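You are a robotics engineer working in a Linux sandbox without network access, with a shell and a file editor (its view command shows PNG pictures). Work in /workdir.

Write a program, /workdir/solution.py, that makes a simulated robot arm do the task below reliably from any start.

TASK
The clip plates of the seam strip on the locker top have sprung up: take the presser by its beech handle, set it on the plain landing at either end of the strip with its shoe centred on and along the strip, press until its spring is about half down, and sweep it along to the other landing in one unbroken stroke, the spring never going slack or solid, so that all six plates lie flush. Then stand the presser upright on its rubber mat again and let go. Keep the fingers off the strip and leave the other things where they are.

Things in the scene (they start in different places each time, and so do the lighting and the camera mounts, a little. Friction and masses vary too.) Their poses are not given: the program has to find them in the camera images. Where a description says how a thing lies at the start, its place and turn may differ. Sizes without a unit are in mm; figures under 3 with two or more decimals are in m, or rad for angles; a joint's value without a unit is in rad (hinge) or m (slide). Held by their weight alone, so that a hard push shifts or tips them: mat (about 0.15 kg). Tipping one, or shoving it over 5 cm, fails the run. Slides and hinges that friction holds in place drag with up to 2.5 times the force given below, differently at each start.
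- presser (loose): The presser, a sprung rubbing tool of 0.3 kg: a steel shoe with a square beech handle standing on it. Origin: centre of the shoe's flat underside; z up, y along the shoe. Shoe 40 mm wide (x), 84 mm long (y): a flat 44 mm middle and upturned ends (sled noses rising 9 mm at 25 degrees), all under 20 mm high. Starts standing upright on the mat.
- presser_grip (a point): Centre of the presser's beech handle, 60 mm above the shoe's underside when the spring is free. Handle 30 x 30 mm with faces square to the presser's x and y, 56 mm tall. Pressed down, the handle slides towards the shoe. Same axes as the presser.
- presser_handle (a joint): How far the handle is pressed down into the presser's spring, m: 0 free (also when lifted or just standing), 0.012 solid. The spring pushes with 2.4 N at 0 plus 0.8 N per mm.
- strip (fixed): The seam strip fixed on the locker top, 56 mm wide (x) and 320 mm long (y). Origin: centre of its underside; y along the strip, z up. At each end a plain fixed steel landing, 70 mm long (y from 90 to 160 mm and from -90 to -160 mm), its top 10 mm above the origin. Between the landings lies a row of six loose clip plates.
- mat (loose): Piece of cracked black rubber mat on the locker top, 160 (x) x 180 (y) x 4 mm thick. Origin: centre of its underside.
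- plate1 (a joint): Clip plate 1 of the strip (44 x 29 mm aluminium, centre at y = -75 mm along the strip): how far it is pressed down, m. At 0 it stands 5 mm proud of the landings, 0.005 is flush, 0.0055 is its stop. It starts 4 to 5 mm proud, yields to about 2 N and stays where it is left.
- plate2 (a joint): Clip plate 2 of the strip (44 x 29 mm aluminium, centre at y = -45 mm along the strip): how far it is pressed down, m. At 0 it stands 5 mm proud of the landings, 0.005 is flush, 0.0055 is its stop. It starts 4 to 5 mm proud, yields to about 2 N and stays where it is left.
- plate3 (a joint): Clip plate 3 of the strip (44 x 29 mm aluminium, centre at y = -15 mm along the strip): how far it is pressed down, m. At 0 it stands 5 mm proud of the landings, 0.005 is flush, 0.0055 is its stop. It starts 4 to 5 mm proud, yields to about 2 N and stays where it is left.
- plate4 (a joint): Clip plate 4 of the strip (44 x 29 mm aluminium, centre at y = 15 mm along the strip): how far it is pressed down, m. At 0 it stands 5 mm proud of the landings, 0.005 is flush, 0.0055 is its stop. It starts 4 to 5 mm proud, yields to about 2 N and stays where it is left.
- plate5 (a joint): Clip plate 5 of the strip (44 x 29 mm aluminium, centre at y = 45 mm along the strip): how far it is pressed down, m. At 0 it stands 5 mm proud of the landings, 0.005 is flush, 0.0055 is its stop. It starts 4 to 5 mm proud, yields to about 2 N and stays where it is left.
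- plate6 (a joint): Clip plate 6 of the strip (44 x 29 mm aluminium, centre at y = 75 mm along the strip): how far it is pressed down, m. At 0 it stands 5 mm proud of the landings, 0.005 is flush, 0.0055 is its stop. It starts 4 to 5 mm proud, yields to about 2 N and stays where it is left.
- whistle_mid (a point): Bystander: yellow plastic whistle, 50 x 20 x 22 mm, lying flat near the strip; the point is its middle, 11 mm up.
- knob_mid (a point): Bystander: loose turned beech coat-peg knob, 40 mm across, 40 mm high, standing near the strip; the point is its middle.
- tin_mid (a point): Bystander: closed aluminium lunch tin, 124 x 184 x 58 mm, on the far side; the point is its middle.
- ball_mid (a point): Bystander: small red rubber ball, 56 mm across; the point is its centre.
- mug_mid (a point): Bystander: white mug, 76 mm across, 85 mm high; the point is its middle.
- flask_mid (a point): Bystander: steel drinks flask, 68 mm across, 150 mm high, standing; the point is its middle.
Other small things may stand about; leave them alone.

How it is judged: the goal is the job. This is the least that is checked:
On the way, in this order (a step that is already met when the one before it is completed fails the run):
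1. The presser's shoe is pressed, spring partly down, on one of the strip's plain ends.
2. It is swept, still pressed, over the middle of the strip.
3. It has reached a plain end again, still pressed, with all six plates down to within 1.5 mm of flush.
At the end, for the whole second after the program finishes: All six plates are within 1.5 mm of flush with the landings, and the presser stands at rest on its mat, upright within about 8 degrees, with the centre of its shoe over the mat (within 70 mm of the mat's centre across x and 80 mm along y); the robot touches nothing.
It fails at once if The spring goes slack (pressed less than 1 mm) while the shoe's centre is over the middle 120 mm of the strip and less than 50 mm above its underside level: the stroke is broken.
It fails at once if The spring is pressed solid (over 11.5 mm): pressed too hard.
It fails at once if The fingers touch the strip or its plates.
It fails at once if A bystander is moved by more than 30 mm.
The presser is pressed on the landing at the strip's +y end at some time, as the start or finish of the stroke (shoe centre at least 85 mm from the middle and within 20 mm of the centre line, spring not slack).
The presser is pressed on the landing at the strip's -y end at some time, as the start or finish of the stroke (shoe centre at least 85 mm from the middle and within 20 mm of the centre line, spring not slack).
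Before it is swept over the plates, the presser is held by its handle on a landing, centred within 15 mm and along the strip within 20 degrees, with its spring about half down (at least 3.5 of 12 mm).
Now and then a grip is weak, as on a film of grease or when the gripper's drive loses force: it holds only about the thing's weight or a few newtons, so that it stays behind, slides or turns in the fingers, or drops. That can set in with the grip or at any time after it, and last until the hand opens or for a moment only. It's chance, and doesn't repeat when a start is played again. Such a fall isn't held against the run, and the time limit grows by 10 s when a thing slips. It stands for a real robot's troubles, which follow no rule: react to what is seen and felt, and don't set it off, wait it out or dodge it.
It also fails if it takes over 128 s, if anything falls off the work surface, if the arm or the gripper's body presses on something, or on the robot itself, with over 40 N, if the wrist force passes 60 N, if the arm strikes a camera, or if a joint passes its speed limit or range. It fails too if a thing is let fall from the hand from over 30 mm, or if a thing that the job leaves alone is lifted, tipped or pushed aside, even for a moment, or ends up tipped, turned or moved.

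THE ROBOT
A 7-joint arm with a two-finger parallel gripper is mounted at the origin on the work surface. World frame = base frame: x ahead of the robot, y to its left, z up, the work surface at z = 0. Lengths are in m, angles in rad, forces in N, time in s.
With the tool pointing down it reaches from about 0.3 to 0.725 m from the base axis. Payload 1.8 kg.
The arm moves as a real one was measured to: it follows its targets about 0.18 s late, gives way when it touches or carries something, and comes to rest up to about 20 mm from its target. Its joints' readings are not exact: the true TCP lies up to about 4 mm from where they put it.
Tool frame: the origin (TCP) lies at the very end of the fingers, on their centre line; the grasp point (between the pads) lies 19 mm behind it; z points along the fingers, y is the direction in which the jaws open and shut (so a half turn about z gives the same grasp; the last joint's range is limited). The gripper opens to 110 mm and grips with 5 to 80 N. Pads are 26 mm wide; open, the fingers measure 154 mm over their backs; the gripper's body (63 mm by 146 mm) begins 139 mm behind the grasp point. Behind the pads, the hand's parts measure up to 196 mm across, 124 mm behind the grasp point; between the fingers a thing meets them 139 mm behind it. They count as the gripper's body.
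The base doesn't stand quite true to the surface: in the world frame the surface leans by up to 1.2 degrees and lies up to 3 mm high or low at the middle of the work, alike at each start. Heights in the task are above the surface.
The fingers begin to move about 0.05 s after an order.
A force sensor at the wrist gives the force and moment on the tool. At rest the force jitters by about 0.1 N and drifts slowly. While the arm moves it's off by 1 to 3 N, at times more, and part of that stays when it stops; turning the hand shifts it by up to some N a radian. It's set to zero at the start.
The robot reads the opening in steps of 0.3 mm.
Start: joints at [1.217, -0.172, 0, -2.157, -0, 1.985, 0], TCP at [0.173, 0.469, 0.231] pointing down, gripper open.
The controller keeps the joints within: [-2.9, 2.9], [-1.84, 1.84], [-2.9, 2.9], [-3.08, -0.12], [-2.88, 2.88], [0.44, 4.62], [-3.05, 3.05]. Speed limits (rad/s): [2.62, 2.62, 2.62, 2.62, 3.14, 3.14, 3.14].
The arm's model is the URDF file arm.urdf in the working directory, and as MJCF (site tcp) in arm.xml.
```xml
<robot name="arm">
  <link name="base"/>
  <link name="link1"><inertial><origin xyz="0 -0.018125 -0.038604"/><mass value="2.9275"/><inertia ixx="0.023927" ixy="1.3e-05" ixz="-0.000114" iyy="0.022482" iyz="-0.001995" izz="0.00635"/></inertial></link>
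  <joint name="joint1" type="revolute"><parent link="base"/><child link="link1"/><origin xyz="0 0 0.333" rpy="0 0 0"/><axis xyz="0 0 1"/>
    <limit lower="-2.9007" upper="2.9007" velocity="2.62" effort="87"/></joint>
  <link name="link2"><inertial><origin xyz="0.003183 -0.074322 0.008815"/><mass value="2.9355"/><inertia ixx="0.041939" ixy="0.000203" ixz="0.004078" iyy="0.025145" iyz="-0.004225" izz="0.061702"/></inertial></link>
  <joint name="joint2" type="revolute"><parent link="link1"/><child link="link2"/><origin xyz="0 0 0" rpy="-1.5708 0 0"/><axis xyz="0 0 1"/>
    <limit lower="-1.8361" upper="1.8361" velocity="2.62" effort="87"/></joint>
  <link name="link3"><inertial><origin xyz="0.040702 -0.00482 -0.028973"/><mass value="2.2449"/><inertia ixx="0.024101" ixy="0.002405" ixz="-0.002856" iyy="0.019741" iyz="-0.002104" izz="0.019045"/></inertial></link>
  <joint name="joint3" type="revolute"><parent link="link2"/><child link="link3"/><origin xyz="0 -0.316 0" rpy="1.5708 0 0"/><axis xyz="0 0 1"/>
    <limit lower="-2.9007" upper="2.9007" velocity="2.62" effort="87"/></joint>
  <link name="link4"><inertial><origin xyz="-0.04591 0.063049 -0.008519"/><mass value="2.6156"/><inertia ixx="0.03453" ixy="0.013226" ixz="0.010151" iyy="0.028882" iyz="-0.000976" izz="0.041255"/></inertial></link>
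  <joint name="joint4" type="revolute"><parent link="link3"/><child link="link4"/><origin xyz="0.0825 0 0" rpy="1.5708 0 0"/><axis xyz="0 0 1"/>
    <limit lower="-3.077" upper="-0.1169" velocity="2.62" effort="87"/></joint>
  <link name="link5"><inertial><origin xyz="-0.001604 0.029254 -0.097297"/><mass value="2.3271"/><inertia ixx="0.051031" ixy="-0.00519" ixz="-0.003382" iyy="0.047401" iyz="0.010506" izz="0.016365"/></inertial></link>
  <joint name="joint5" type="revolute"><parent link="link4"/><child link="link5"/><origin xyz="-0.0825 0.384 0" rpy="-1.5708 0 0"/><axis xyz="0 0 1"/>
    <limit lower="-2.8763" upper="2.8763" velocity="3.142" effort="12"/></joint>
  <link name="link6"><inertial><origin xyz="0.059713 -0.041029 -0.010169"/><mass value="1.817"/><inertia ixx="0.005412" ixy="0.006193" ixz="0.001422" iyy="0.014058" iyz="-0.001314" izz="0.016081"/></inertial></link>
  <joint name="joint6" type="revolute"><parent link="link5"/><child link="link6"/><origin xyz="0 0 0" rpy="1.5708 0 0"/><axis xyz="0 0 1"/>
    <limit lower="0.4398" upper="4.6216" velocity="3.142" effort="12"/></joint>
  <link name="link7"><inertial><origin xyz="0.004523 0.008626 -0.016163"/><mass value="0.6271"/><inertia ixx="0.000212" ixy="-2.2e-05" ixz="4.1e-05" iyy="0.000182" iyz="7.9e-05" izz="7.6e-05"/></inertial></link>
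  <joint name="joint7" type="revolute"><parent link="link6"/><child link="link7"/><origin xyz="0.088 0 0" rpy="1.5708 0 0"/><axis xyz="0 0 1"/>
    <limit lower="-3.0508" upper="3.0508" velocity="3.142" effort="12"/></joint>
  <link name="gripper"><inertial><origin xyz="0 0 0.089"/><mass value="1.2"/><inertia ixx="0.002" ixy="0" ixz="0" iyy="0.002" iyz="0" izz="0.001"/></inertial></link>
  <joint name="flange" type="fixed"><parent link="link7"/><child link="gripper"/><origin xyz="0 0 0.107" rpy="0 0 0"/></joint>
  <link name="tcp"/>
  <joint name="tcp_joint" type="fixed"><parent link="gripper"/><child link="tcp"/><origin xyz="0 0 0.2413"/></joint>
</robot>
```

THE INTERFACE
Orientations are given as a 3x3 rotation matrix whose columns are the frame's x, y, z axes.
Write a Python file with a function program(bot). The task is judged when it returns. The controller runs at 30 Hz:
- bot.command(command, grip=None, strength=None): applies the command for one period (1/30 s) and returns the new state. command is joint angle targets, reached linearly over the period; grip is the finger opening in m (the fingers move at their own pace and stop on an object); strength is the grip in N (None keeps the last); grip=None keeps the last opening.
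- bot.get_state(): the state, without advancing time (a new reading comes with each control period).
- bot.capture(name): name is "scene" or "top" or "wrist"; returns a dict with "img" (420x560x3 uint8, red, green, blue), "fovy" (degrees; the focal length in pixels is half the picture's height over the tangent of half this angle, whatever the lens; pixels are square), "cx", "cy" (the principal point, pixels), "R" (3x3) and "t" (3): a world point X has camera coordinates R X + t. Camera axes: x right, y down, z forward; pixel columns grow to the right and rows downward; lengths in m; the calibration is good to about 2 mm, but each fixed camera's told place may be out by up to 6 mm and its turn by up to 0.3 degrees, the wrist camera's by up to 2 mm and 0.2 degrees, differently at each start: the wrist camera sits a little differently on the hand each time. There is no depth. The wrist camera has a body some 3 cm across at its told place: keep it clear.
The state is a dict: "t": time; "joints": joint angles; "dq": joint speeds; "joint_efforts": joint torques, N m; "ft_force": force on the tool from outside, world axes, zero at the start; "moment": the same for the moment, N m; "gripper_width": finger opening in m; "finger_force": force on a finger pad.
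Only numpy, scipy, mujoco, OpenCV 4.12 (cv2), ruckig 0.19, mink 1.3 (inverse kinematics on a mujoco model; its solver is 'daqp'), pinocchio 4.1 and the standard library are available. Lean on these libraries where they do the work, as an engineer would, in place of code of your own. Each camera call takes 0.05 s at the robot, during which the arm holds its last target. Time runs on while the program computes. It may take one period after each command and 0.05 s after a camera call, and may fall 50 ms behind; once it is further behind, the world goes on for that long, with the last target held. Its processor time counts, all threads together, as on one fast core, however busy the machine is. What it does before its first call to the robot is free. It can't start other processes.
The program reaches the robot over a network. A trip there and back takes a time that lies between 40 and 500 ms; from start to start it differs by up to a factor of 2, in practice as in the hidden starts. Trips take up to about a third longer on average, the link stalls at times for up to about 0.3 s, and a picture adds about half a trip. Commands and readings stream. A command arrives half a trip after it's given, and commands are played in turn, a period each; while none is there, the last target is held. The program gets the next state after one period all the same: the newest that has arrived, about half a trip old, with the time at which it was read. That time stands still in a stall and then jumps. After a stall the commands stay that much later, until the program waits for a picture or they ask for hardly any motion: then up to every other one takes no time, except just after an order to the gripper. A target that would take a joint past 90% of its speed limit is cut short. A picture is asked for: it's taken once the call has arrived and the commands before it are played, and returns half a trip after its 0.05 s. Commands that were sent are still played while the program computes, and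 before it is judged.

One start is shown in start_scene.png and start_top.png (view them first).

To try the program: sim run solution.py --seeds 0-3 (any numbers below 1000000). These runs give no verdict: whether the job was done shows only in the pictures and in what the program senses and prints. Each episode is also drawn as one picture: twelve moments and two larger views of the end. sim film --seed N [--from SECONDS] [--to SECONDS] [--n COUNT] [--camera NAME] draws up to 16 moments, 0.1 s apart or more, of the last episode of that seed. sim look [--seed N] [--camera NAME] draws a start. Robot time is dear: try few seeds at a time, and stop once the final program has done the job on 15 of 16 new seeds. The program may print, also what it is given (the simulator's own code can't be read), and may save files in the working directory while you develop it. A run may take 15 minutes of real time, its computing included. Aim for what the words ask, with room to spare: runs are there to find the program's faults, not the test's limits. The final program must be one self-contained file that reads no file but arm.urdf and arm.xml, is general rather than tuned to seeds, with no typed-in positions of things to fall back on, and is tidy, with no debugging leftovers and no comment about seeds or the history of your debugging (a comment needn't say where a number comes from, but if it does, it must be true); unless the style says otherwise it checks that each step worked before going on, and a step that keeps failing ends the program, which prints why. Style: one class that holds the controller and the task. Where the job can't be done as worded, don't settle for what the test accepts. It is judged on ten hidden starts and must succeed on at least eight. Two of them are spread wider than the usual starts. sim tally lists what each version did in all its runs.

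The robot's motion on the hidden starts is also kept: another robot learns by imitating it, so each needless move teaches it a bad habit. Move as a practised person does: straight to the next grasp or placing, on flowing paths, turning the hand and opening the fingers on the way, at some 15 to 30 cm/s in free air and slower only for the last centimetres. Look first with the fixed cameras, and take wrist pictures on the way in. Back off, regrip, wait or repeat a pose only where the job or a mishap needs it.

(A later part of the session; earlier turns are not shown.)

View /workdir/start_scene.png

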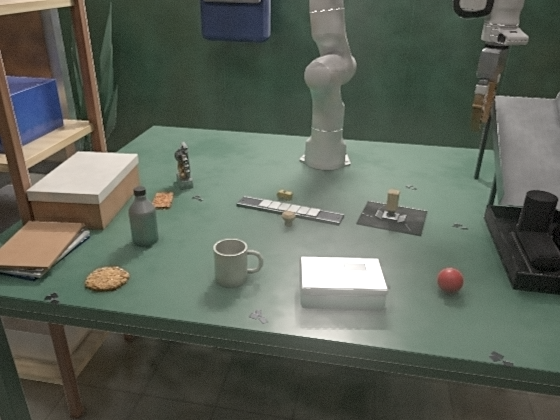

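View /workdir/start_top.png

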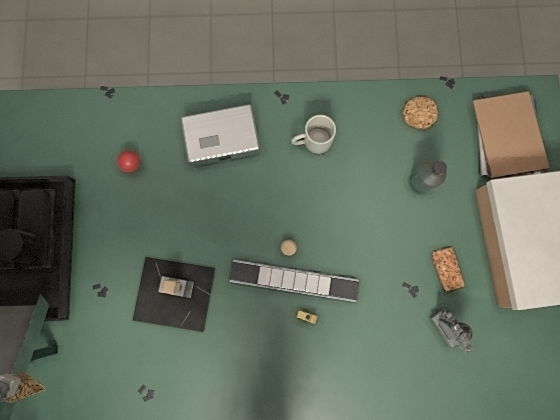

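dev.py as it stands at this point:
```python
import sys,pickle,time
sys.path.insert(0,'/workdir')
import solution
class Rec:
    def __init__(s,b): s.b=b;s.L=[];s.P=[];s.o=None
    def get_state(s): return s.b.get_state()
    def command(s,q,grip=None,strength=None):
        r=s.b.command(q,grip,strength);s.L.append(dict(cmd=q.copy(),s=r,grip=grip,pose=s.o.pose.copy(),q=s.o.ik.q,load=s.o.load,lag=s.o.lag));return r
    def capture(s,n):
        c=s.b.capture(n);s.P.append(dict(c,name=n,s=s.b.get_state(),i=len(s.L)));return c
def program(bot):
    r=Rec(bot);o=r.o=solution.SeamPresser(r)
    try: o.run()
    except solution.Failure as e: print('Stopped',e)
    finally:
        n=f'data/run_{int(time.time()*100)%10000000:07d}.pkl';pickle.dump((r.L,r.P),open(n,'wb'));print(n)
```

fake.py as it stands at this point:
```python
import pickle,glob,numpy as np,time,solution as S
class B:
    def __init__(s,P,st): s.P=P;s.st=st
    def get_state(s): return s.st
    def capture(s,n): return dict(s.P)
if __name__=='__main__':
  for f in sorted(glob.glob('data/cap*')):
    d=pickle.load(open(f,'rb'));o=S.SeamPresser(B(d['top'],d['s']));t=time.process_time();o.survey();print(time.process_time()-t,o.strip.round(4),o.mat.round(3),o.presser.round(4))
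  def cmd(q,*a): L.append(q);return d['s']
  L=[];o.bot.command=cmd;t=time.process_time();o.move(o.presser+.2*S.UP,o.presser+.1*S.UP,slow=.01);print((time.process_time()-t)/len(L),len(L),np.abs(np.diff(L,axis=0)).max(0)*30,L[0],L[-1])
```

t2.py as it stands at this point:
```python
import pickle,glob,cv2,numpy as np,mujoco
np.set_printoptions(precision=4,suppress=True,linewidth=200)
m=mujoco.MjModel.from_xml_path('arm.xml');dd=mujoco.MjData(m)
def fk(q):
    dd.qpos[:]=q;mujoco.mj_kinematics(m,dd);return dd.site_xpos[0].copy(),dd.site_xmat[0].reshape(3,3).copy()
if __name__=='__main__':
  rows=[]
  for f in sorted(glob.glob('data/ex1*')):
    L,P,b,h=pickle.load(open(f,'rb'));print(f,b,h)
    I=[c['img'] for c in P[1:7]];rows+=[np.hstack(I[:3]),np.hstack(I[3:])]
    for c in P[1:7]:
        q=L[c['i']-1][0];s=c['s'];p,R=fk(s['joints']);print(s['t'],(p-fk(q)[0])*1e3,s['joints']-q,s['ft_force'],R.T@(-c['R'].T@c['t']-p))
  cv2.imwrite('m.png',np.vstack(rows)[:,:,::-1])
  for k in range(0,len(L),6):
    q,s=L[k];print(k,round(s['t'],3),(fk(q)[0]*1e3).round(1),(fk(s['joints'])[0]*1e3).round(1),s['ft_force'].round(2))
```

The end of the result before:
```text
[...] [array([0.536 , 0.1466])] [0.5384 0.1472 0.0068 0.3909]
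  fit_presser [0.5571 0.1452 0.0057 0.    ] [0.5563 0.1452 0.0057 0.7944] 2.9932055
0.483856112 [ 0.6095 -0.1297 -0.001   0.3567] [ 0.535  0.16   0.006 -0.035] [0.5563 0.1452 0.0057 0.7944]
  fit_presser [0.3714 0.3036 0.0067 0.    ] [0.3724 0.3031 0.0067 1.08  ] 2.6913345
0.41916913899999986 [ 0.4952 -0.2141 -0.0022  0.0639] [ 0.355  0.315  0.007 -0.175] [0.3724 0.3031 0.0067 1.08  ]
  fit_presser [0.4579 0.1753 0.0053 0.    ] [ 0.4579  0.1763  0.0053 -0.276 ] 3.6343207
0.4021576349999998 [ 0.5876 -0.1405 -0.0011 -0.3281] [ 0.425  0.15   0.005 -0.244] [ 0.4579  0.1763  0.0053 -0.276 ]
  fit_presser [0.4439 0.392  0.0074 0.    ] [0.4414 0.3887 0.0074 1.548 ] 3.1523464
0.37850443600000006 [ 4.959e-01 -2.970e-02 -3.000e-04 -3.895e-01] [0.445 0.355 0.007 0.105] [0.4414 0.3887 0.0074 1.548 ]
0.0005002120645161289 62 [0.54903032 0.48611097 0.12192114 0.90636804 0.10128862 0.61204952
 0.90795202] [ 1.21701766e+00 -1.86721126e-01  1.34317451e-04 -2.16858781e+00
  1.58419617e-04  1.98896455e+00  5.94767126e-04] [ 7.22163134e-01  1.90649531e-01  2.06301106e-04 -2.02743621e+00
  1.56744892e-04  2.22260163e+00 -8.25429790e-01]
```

```bash
cd /workdir; sim run dev.py --seeds 0,2,4,5; sim run dev.py --seeds 13-16
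```

```text
seed 0: ran (20.57 s, 0.58 s of it while the program computed)
  peaks (forces smoothed over 0.04 s; joint_speed as a share of its limit): {'wrist_N': 7.44, 'joint_speed': 0.31}
  printed:
      fit_presser [0.4439 0.392  0.0074 0.    ] [0.4414 0.3887 0.0074 1.548 ] 3.1523464
      fit_presser [0.4414 0.3887 0.0074 1.548 ] [0.4382 0.3805 0.0074 1.5684] 3.1679363
      grip 0.027767999999999998 59.992042286176 [-0.     -0.0009  0.0006  0.0003]
      strip [ 4.926e-01 -3.790e-02 -3.000e-04 -3.895e-01] [0.0006 0.0018 0.     0.0334] 1.5053834 -2.8939439058598624
      in hand [ 0.0015 -0.0018 -0.      0.    ] 1.6593262
      down 0.005735956466332442 [ 0.0005 -0.0021 -0.0065  0.0045]
      sweep [ 0.0043 -0.0012] [0.0056 0.0001] 0.005475484274806084 -0.000544711524986048 [0.00165261 0.00346383] 0.00020253712992720357
      let go 4.957267828836363
      fit_presser [ 0.4428  0.3464  0.0073 -0.3572] [ 0.4462  0.3441  0.0073 -0.3572] 3.4157212
    Done: the plates are swept and the presser stands on its mat.
    data/run_2012273.pkl
seed 2: ran (19.99 s, 0.67 s of it while the program computed)
  peaks (forces smoothed over 0.04 s; joint_speed as a share of its limit): {'wrist_N': 8.33, 'joint_speed': 0.27}
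  printed:
      fit_presser [0.4579 0.1753 0.0053 0.    ] [ 0.4579  0.1763  0.0053 -0.276 ] 3.6343207
      fit_presser [ 0.4579  0.1763  0.0053 -0.276 ] [ 0.45    0.1695  0.0053 -0.258 ] 3.347503
      grip 0.028034999999999997 62.90140596596757 [ 0.0008 -0.0002  0.0003  0.0003]
      strip [ 0.5798 -0.1472 -0.0011 -0.3281] [0.0015 0.0011 0.     0.0285] 1.568471 -3.2883568966761003
      in hand [-0.0014  0.      0.0003  0.    ] 1.775212
      down 0.006405958094411818 [-0.0002 -0.002  -0.0061  0.0055]
      sweep [ 0.0059 -0.0011] [0.0068 0.0004] 0.006597267502923332 0.0 [0.00043258 0.00550183] 1.6791236236810003e-05
      let go 5.061432083158692
      fit_presser [ 0.4171  0.1435  0.0052 -0.3011] [ 0.4159  0.1419  0.0052 -0.3107] 3.5367982
    Done: the plates are swept and the presser stands on its mat.
    data/run_2012224.pkl
seed 4: ran (21.43 s, 0.52 s of it while the program computed)
  peaks (forces smoothed over 0.04 s; joint_speed as a share of its limit): {'wrist_N': 8.23, 'joint_speed': 0.47}
  printed:
      fit_presser [0.5755 0.1064 0.0054 0.    ] [0.5737 0.1064 0.0054 1.5384] 2.6924672
      fit_presser [0.5737 0.1064 0.0054 1.5384] [0.5778 0.1041 0.0054 1.5648] 3.1554248
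      grip 0.027767999999999998 59.991902948877396 [-0.0004 -0.0004  0.0005  0.0007]
      strip [ 0.6796 -0.1297 -0.0008 -0.3442] [ 0.0046 -0.0026  0.      0.0333] 1.5802906 -2.814232523255211
      in hand [ 0.0004  0.001  -0.0066  0.    ] 1.3354993
      down 0.005318926325486497 [-0.0008 -0.0021 -0.0058  0.0054]
      sweep [ 0.0056 -0.0007] [0.0064 0.0004] 0.0058559964319944875 0.0 [0.00132652 0.00611354] -0.0001943223877065095
      let go 4.735447435345007
      fit_presser [ 0.5691  0.1181  0.0054 -0.3137] [ 0.5715  0.1157  0.0054 -0.3137] 3.1690443
    Done: the plates are swept and the presser stands on its mat.
    data/run_2012600.pkl
seed 5: ran (21.05 s, 0.58 s of it while the program computed)
  peaks (forces smoothed over 0.04 s; joint_speed as a share of its limit): {'wrist_N': 8.76, 'joint_speed': 0.36}
  printed:
      fit_presser [0.2889 0.3477 0.0068 0.    ] [ 0.2897  0.3479  0.0068 -0.1644] 2.4541786
      fit_presser [ 0.2897  0.3479  0.0068 -0.1644] [ 0.293   0.3432  0.0068 -0.1524] 3.2372649
      grip 0.027767999999999998 59.97309654372657 [ 0.0008 -0.0004  0.0006  0.0003]
      strip [ 6.552e-01 -1.131e-01 -6.000e-04 -1.801e-01] [0.002  0.0002 0.     0.0312] 1.5607212 -2.829549795680507
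      in hand [-0.0032  0.0012 -0.003   0.    ] 1.6187696
      down 0.005767846106233585 [-0.0001 -0.0018 -0.006   0.0059]
      sweep [ 0.0054 -0.0011] [0.0065 0.0004] 0.0057342487018989296 0.0 [9.93459300e-05 7.44754529e-03] 8.08492738615732e-05
      let go 4.124541732053868
      fit_presser [ 0.3328  0.3308  0.0068 -0.1509] [ 0.3311  0.3297  0.0068 -0.1509] 3.4342732
    Done: the plates are swept and the presser stands on its mat.
    data/run_2012470.pkl
seed 0 drawn, picture: /workdir/pics/film_11_0.png
seed 2 drawn, picture: /workdir/pics/film_11_2.png
seed 4 drawn, picture: /workdir/pics/film_11_4.png
seed 5 drawn, picture: /workdir/pics/film_11_5.png
4 run
seed 13: ran (19.55 s, 0.45 s of it while the program computed)
  peaks (forces smoothed over 0.04 s; joint_speed as a share of its limit): {'wrist_N': 8.17, 'joint_speed': 0.4}
  printed:
      fit_presser [0.5002 0.2778 0.0069 0.    ] [ 0.5004  0.279   0.0069 -0.192 ] 3.3617604
      fit_presser [ 0.5004  0.279   0.0069 -0.192 ] [ 0.4963  0.2695  0.0069 -0.1644] 3.230735
      grip 0.027767999999999998 59.94357787343241 [ 0.0009 -0.0003  0.001   0.0006]
      strip [ 0.6849  0.0111  0.0008 -0.1948] [0.0015 0.0007 0.     0.0265] 1.3222839 -2.6078856754642277
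      in hand [-0.0017 -0.0006  0.0007  0.    ] 1.3212335
      down 0.0051433989958307395 [-0.0001 -0.0019 -0.0055  0.0049]
      sweep [ 0.0052 -0.0011] [0.0066 0.0006] 0.006536456791378269 0.0 [0.00014169 0.00521852] -0.0006206324606211275
      let go 4.4196941154226685
      fit_presser [ 0.5108  0.2806  0.0068 -0.1706] [ 0.5092  0.2789  0.0068 -0.1802] 3.2578323
    Done: the plates are swept and the presser stands on its mat.
    data/run_2015501.pkl
seed 14: ran (20.7 s, 0.51 s of it while the program computed)
  peaks (forces smoothed over 0.04 s; joint_speed as a share of its limit): {'wrist_N': 8.4, 'joint_speed': 0.34}
  printed:
      fit_presser [0.5443 0.3169 0.0071 0.    ] [ 0.5448  0.3158  0.0071 -0.402 ] 2.8081076
      fit_presser [ 0.5448  0.3158  0.0071 -0.402 ] [ 0.5489  0.3068  0.0071 -0.3924] 2.9759467
      grip 0.027767999999999998 59.95556562045181 [ 0.0007 -0.0008  0.0009  0.0004]
      strip [ 0.659  -0.1357 -0.0008  0.2882] [-0.0005  0.0016  0.      0.0288] 1.4189156 -2.993965804640268
      in hand [-0.0012 -0.0011  0.0013  0.    ] 1.5711659
      down 0.005533568461173417 [-0.0006 -0.0018 -0.0061  0.0052]
      sweep [ 0.0054 -0.0006] [0.0065 0.0007] 0.0060592261611493205 0.0 [0.00140765 0.00648325] -0.0004216666913186909
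      let go 4.616108918036315
      fit_presser [0.5641 0.286  0.0071 0.3156] [0.5619 0.2834 0.0071 0.306 ] 2.8893929
    Done: the plates are swept and the presser stands on its mat.
    data/run_2015661.pkl
seed 15: ran (20.67 s, 0.47 s of it while the program computed)
  peaks (forces smoothed over 0.04 s; joint_speed as a share of its limit): {'wrist_N': 7.88, 'joint_speed': 0.24}
  printed:
      fit_presser [0.576  0.1732 0.0062 0.    ] [0.5738 0.172  0.0062 0.4584] 2.7202938
      fit_presser [0.5738 0.172  0.0062 0.4584] [0.5728 0.1662 0.0062 0.4848] 2.9701781
      grip 0.028034999999999997 63.162420039874974 [ 0.0003 -0.0006  0.0008  0.0006]
      strip [ 0.5485 -0.15   -0.0013 -0.3657] [ 0.0038 -0.0002  0.      0.03  ] 1.492419 -2.2962308184983415
      in hand [0.0022 0.001  0.0025 0.    ] 1.4943318
      down 0.005754086917137944 [ 0.0002 -0.002  -0.0062  0.0056]
      sweep [ 0.0046 -0.0012] [0.0059 0.0001] 0.005422954006035796 -0.0001119114106686379 [0.00020582 0.00488405] 0.00039090985166535114
      let go 4.302099047340295
      fit_presser [ 0.5746  0.1891  0.0061 -0.3368] [ 0.5763  0.1891  0.0061 -0.3368] 3.0519733
    Done: the plates are swept and the presser stands on its mat.
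    data/run_2015682.pkl
seed 16: ran (20.11 s, 0.56 s of it while the program computed)
  peaks (forces smoothed over 0.04 s; joint_speed as a share of its limit): {'wrist_N': 8.07, 'joint_speed': 0.22}
  printed:
      fit_presser [0.4093 0.3464 0.0069 0.    ] [0.4093 0.3462 0.0069 0.7464] 2.5831616
      fit_presser [0.4093 0.3462 0.0069 0.7464] [0.4116 0.3471 0.0069 0.7464] 3.199841
      grip 0.028034999999999997 62.93633172987029 [ 0.0005 -0.0004  0.0006 -0.0022]
      strip [ 5.519e-01 -4.890e-02 -3.000e-04 -1.253e-01] [0.0023 0.0001 0.     0.0315] 1.497122 -3.0480716084451793
      in hand [ 0.0008 -0.0002  0.0007  0.    ] 1.85073
      down 0.006147294965088468 [ 0.0002 -0.0022 -0.0061  0.0049]
      sweep [ 0.0049 -0.0019] [0.0066 0.0002] 0.0060690771540076694 -1.644538922194443e-05 [0.00063618 0.00489677] 0.0003811437444101798
      let go 4.900837368443834
      fit_presser [ 0.4127  0.3154  0.0069 -0.0947] [ 0.4142  0.3139  0.0069 -0.0947] 3.2116756
    Done: the plates are swept and the presser stands on its mat.
    data/run_2015592.pkl
seed 13 drawn, picture: /workdir/pics/film_15_13.png
seed 14 drawn, picture: /workdir/pics/film_15_14.png
seed 15 drawn, picture: /workdir/pics/film_15_15.png
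seed 16 drawn, picture: /workdir/pics/film_15_16.png
4 run
```

```bash
cd /workdir; cat > t10.py <<'E'
from fake import *
import cv2
ims=[]
for f in sorted(glob.glob('data/run*')):
    L,P=pickle.load(open(f,'rb'))
    c=P[1];o=S.SeamPresser(B(c,c['s']));p=o.look('wrist');h=o.measured_pose();g=h-.125*S.UP;g[2]=o.surface(g)+.004
    x0,s=o.fit(p,S.PRESSER_EDGES,g,(.021,.021,0,.12),(.003,.003,1,.12));x1,s1=o.fit(p,S.PRESSER_EDGES,x0,(.002,.002,.008,0),(.001,.001,.002,1))
    c=P[2];o=S.SeamPresser(B(c,c['s']));p=o.look('wrist');h=o.measured_pose();g=h-.0415*S.UP
    x,s=o.fit(p,S.PRESSER_EDGES,g,(.006,.006,.012,0),(.002,.002,.004,1))
    x2,s2=o.fit(p,S.PRESSER_EDGES,g,(.006,.006,.016,0),(.001,.001,.002,1))
    print(f,'dz first %.1f'%((x1-x0)[2]*1e3),(S.local(h,x)*1e3).round(1),'%.1f %.2f'%((x-g)[2]*1e3,s),(S.local(h,x2)*1e3).round(1),'%.1f %.2f'%((x2-g)[2]*1e3,s2))
    k=2.5;im=cv2.resize(c['img'],None,fx=k,fy=k,interpolation=cv2.INTER_CUBIC)
    R=np.array([[np.cos(x[3]),-np.sin(x[3]),0],[np.sin(x[3]),np.cos(x[3]),0],[0,0,1]])
    for u in o.project(p,S.PRESSER_EDGES[0]@R.T+x[:3]):cv2.circle(im,(int((u[0]+.5)*k),int((u[1]+.5)*k)),1,(255,0,0),-1)
    ims.append(im[400:850,350:900])
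cv2.imwrite('m.png',np.vstack([np.hstack(ims[i:i+3]) for i in range(0,9,3)])[:,:,::-1])
E
python t10.py
```

View /workdir/m.png

```text
data/run_1986998.pkl dz first 0.8 [0.6 2.8] -3.0 1.56 [0.7 2.8] -2.8 1.56
data/run_2012224.pkl dz first 1.0 [-2.1 -0.4] 0.3 1.77 [-2.  -0.4] 0.7 1.78
data/run_2012273.pkl dz first 0.0 [ 2.1 -0.9] -1.3 1.66 [ 2.9 -1.2] -0.6 1.66
data/run_2012470.pkl dz first 0.5 [-4.4  0.7] -3.3 1.62 [-4.4  0.7] -3.3 1.62
data/run_2012600.pkl dz first -0.5 [0.3 1. ] -6.7 1.33 [0.7 1.1] -6.3 1.33
data/run_2015501.pkl dz first 1.6 [-2.3 -1. ] 0.5 1.32 [-2.3 -0.9] 0.2 1.33
data/run_2015592.pkl dz first 0.8 [ 0.8 -0.1] 0.9 1.86 [0.9 0. ] 1.0 1.86
data/run_2015661.pkl dz first 0.8 [-3.8  0.8] -2.9 1.57 [-4.   0.7] -3.2 1.57
data/run_2015682.pkl dz first 0.5 [1.9 1.6] 2.8 1.50 [1.8 1.7] 2.5 1.50
```

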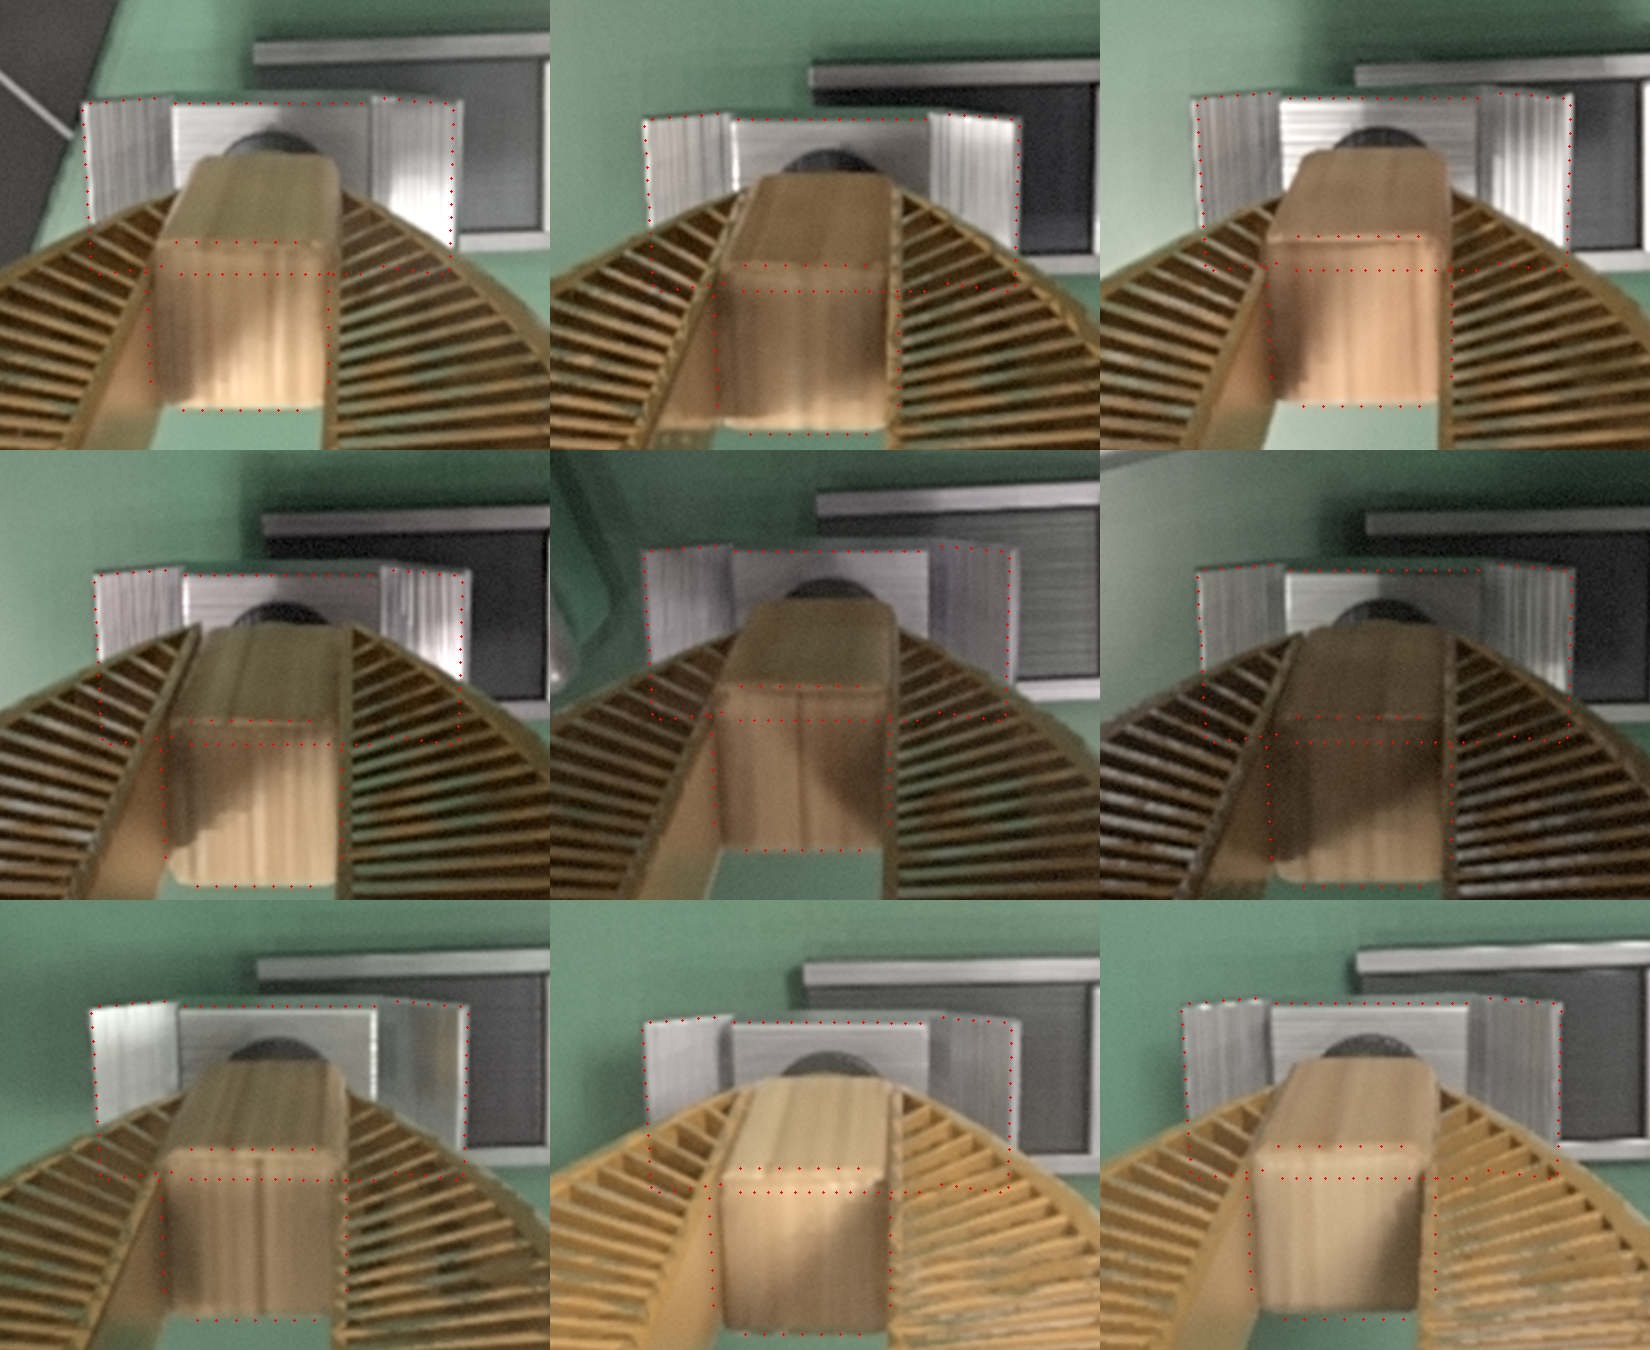

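```bash
cd /workdir; cat > t11.py <<'E'
from fake import *
from t2 import fk
import cv2
from scipy.spatial.transform import Rotation as Ro
from scipy.optimize import least_squares
from scipy.ndimage import map_coordinates as mc
np.set_printoptions(precision=4,suppress=True,linewidth=200)
MAT=S.outline([((80,-86,0),(80,86,0)),((-76,90,0),(76,90,0))])
obs=[];tops=[]
def pr(p,X):
    l=X@p['R'].T+p['t'];return l[:,:2]/l[:,2:]*p['focal']+[p['cx'],p['cy']]
F=sorted(glob.glob('data/run*'))[:9]
for r,f in enumerate(F):
    L,P=pickle.load(open(f,'rb'));o=S.SeamPresser(B(P[0],P[0]['s']));o.survey();mt,_=o.fit(o.look('top'),MAT,o.mat,(.006,.006,0,.06),(.002,.002,1,.02));tops.append(mt)
    for c in (P[1],P[3]):
        o=S.SeamPresser(B(c,c['s']));p=o.look('wrist');x,s=o.fit(p,MAT,mt,(.018,.018,0,.06),(.003,.003,1,.015))
        im=cv2.GaussianBlur(c['img'].astype(np.float32),(0,0),.8);g=im[...,1]
        X=np.r_[x[:3],0,0,x[3]]
        W=lambda X,Q:Ro.from_euler('zyx',X[:2:-1]).apply(Q)+X[:3]
        for it in range(3):
            u=pr(p,W(X,MAT[0]));t=pr(p,W(X,MAT[0]+MAT[1]*1e-3))-u;t/=np.linalg.norm(t,axis=1)[:,None];n=np.c_[-t[:,1],t[:,0]]
            n*=np.sign(((u-pr(p,X[None,:3]))*n).sum(1))[:,None]
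            d=np.arange(-6,6.01,.25);sm=u[:,None]+d[None,:,None]*n[:,None];sa=lambda I:mc(I,[sm[...,1],sm[...,0]],order=1)
            G=sa(g)-sa(im[...,0]);gr=np.gradient(G,axis=1);k=gr.argmax(1);ok=(G[:,-1]>15)&(abs(G[:,0])<10)&(k>2)&(k<46)
            e=u+d[k][:,None]*n
            X=least_squares(lambda X:((pr(p,W(X,MAT[0]))-e)*n).sum(1)[ok],X,loss='soft_l1',f_scale=.4).x
        q=c['s']['joints'];a=q[0];rot=X[3:5]-[.01,-.003]
        print(r,q[[0,1,3,6]],X[:3]-mt[:3],'rx,ry',X[3:5],'yaw %.4f'%(X[5]-mt[3]),'about radial %.4f tangential %.4f'%(rot@[np.cos(a),np.sin(a)],rot@[-np.sin(a),np.cos(a)]),ok.sum())
        obs.append((r,q,p,MAT[0][ok],e[ok],n[ok]))
pickle.dump((obs,tops),open('cal.pkl','wb'))
E
python t11.py | grep -v fit_p
```

```text
0 [ 0.2535  0.1462 -2.0439 -0.541 ] [ 0.0024 -0.014  -0.0011] rx,ry [-0.001   0.0027] yaw 0.0287 about radial -0.0092 tangential 0.0083 131
0 [ 0.2648  0.092  -2.1102 -0.1278] [ 0.0029 -0.0126 -0.0006] rx,ry [-0.0011  0.0025] yaw 0.0312 about radial -0.0093 tangential 0.0082 128
1 [ 0.3651 -0.0905 -2.3436  0.6441] [-0.0072 -0.0064 -0.0008] rx,ry [-0.0054 -0.002 ] yaw 0.0297 about radial -0.0140 tangential 0.0064 134
1 [ 0.3276 -0.2441 -2.501   0.6226] [-0.0084 -0.0056 -0.0011] rx,ry [-0.0072 -0.0153] yaw 0.0301 about radial -0.0202 tangential -0.0061 128
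2 [ 0.7188  0.1796 -1.9941 -0.8333] [-0.0028 -0.0075  0.0004] rx,ry [-0.0041 -0.0105] yaw 0.0345 about radial -0.0155 tangential 0.0036 117
2 [ 0.662   0.1011 -2.0924  1.0156] [-0.0056 -0.0057 -0.0005] rx,ry [-0.004  -0.0146] yaw 0.0348 about radial -0.0182 tangential -0.0005 111
3 [ 0.8736 -0.2049 -2.4653  1.0463] [ 0.0029 -0.0035 -0.0022] rx,ry [ 0.0011 -0.0054] yaw 0.0288 about radial -0.0076 tangential 0.0053 115
3 [ 0.7768 -0.1635 -2.4109  0.9196] [ 0.0021 -0.0048 -0.0027] rx,ry [ 0.0033 -0.005 ] yaw 0.0289 about radial -0.0062 tangential 0.0033 108
4 [ 0.1819  0.1704 -2.0116 -1.3611] [ 0.0027 -0.0038 -0.0028] rx,ry [-0.0051 -0.0078] yaw 0.0337 about radial -0.0157 tangential -0.0020 129
4 [ 0.2002  0.1595 -2.0199  0.508 ] [ 0.0034 -0.0028 -0.0026] rx,ry [-0.0082 -0.0004] yaw 0.0341 about radial -0.0173 tangential 0.0062 130
5 [ 0.5062  0.1377 -2.0525  0.7019] [-0.0044 -0.0086 -0.0003] rx,ry [-0.007  -0.0111] yaw 0.0258 about radial -0.0188 tangential 0.0011 106
5 [ 0.4976  0.162  -2.0123  0.6633] [-0.0041 -0.0089 -0.0004] rx,ry [-0.0095 -0.0075] yaw 0.0258 about radial -0.0192 tangential 0.0054 107
6 [ 0.6994  0.0342 -2.1885 -0.0455] [0.0037 0.0002 0.0008] rx,ry [ 0.0009 -0.0073] yaw 0.0326 about radial -0.0097 tangential 0.0026 120
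6 [ 0.6501 -0.0178 -2.2435  0.7409] [0.0024 0.0016 0.0002] rx,ry [-0.0046 -0.0088] yaw 0.0335 about radial -0.0151 tangential 0.0042 126
7 [ 0.5234  0.2998 -1.8228  0.9301] [ 0.0045 -0.0088  0.0004] rx,ry [-0.002  -0.0115] yaw 0.0263 about radial -0.0147 tangential -0.0014 147
7 [ 0.4649  0.306  -1.8084  0.1456] [ 0.0037 -0.0103  0.0002] rx,ry [ 0.0006 -0.0106] yaw 0.0263 about radial -0.0118 tangential -0.0026 124
8 [ 0.2892  0.2127 -1.9507 -0.1705] [-0.0013 -0.0063  0.0004] rx,ry [-0.0033 -0.0057] yaw 0.0270 about radial -0.0135 tangential 0.0012 133
8 [ 0.3149  0.2249 -1.9273  0.6473] [ 0.0011 -0.0056  0.0002] rx,ry [ 0.0015 -0.0068] yaw 0.0271 about radial -0.0092 tangential -0.0010 130
```

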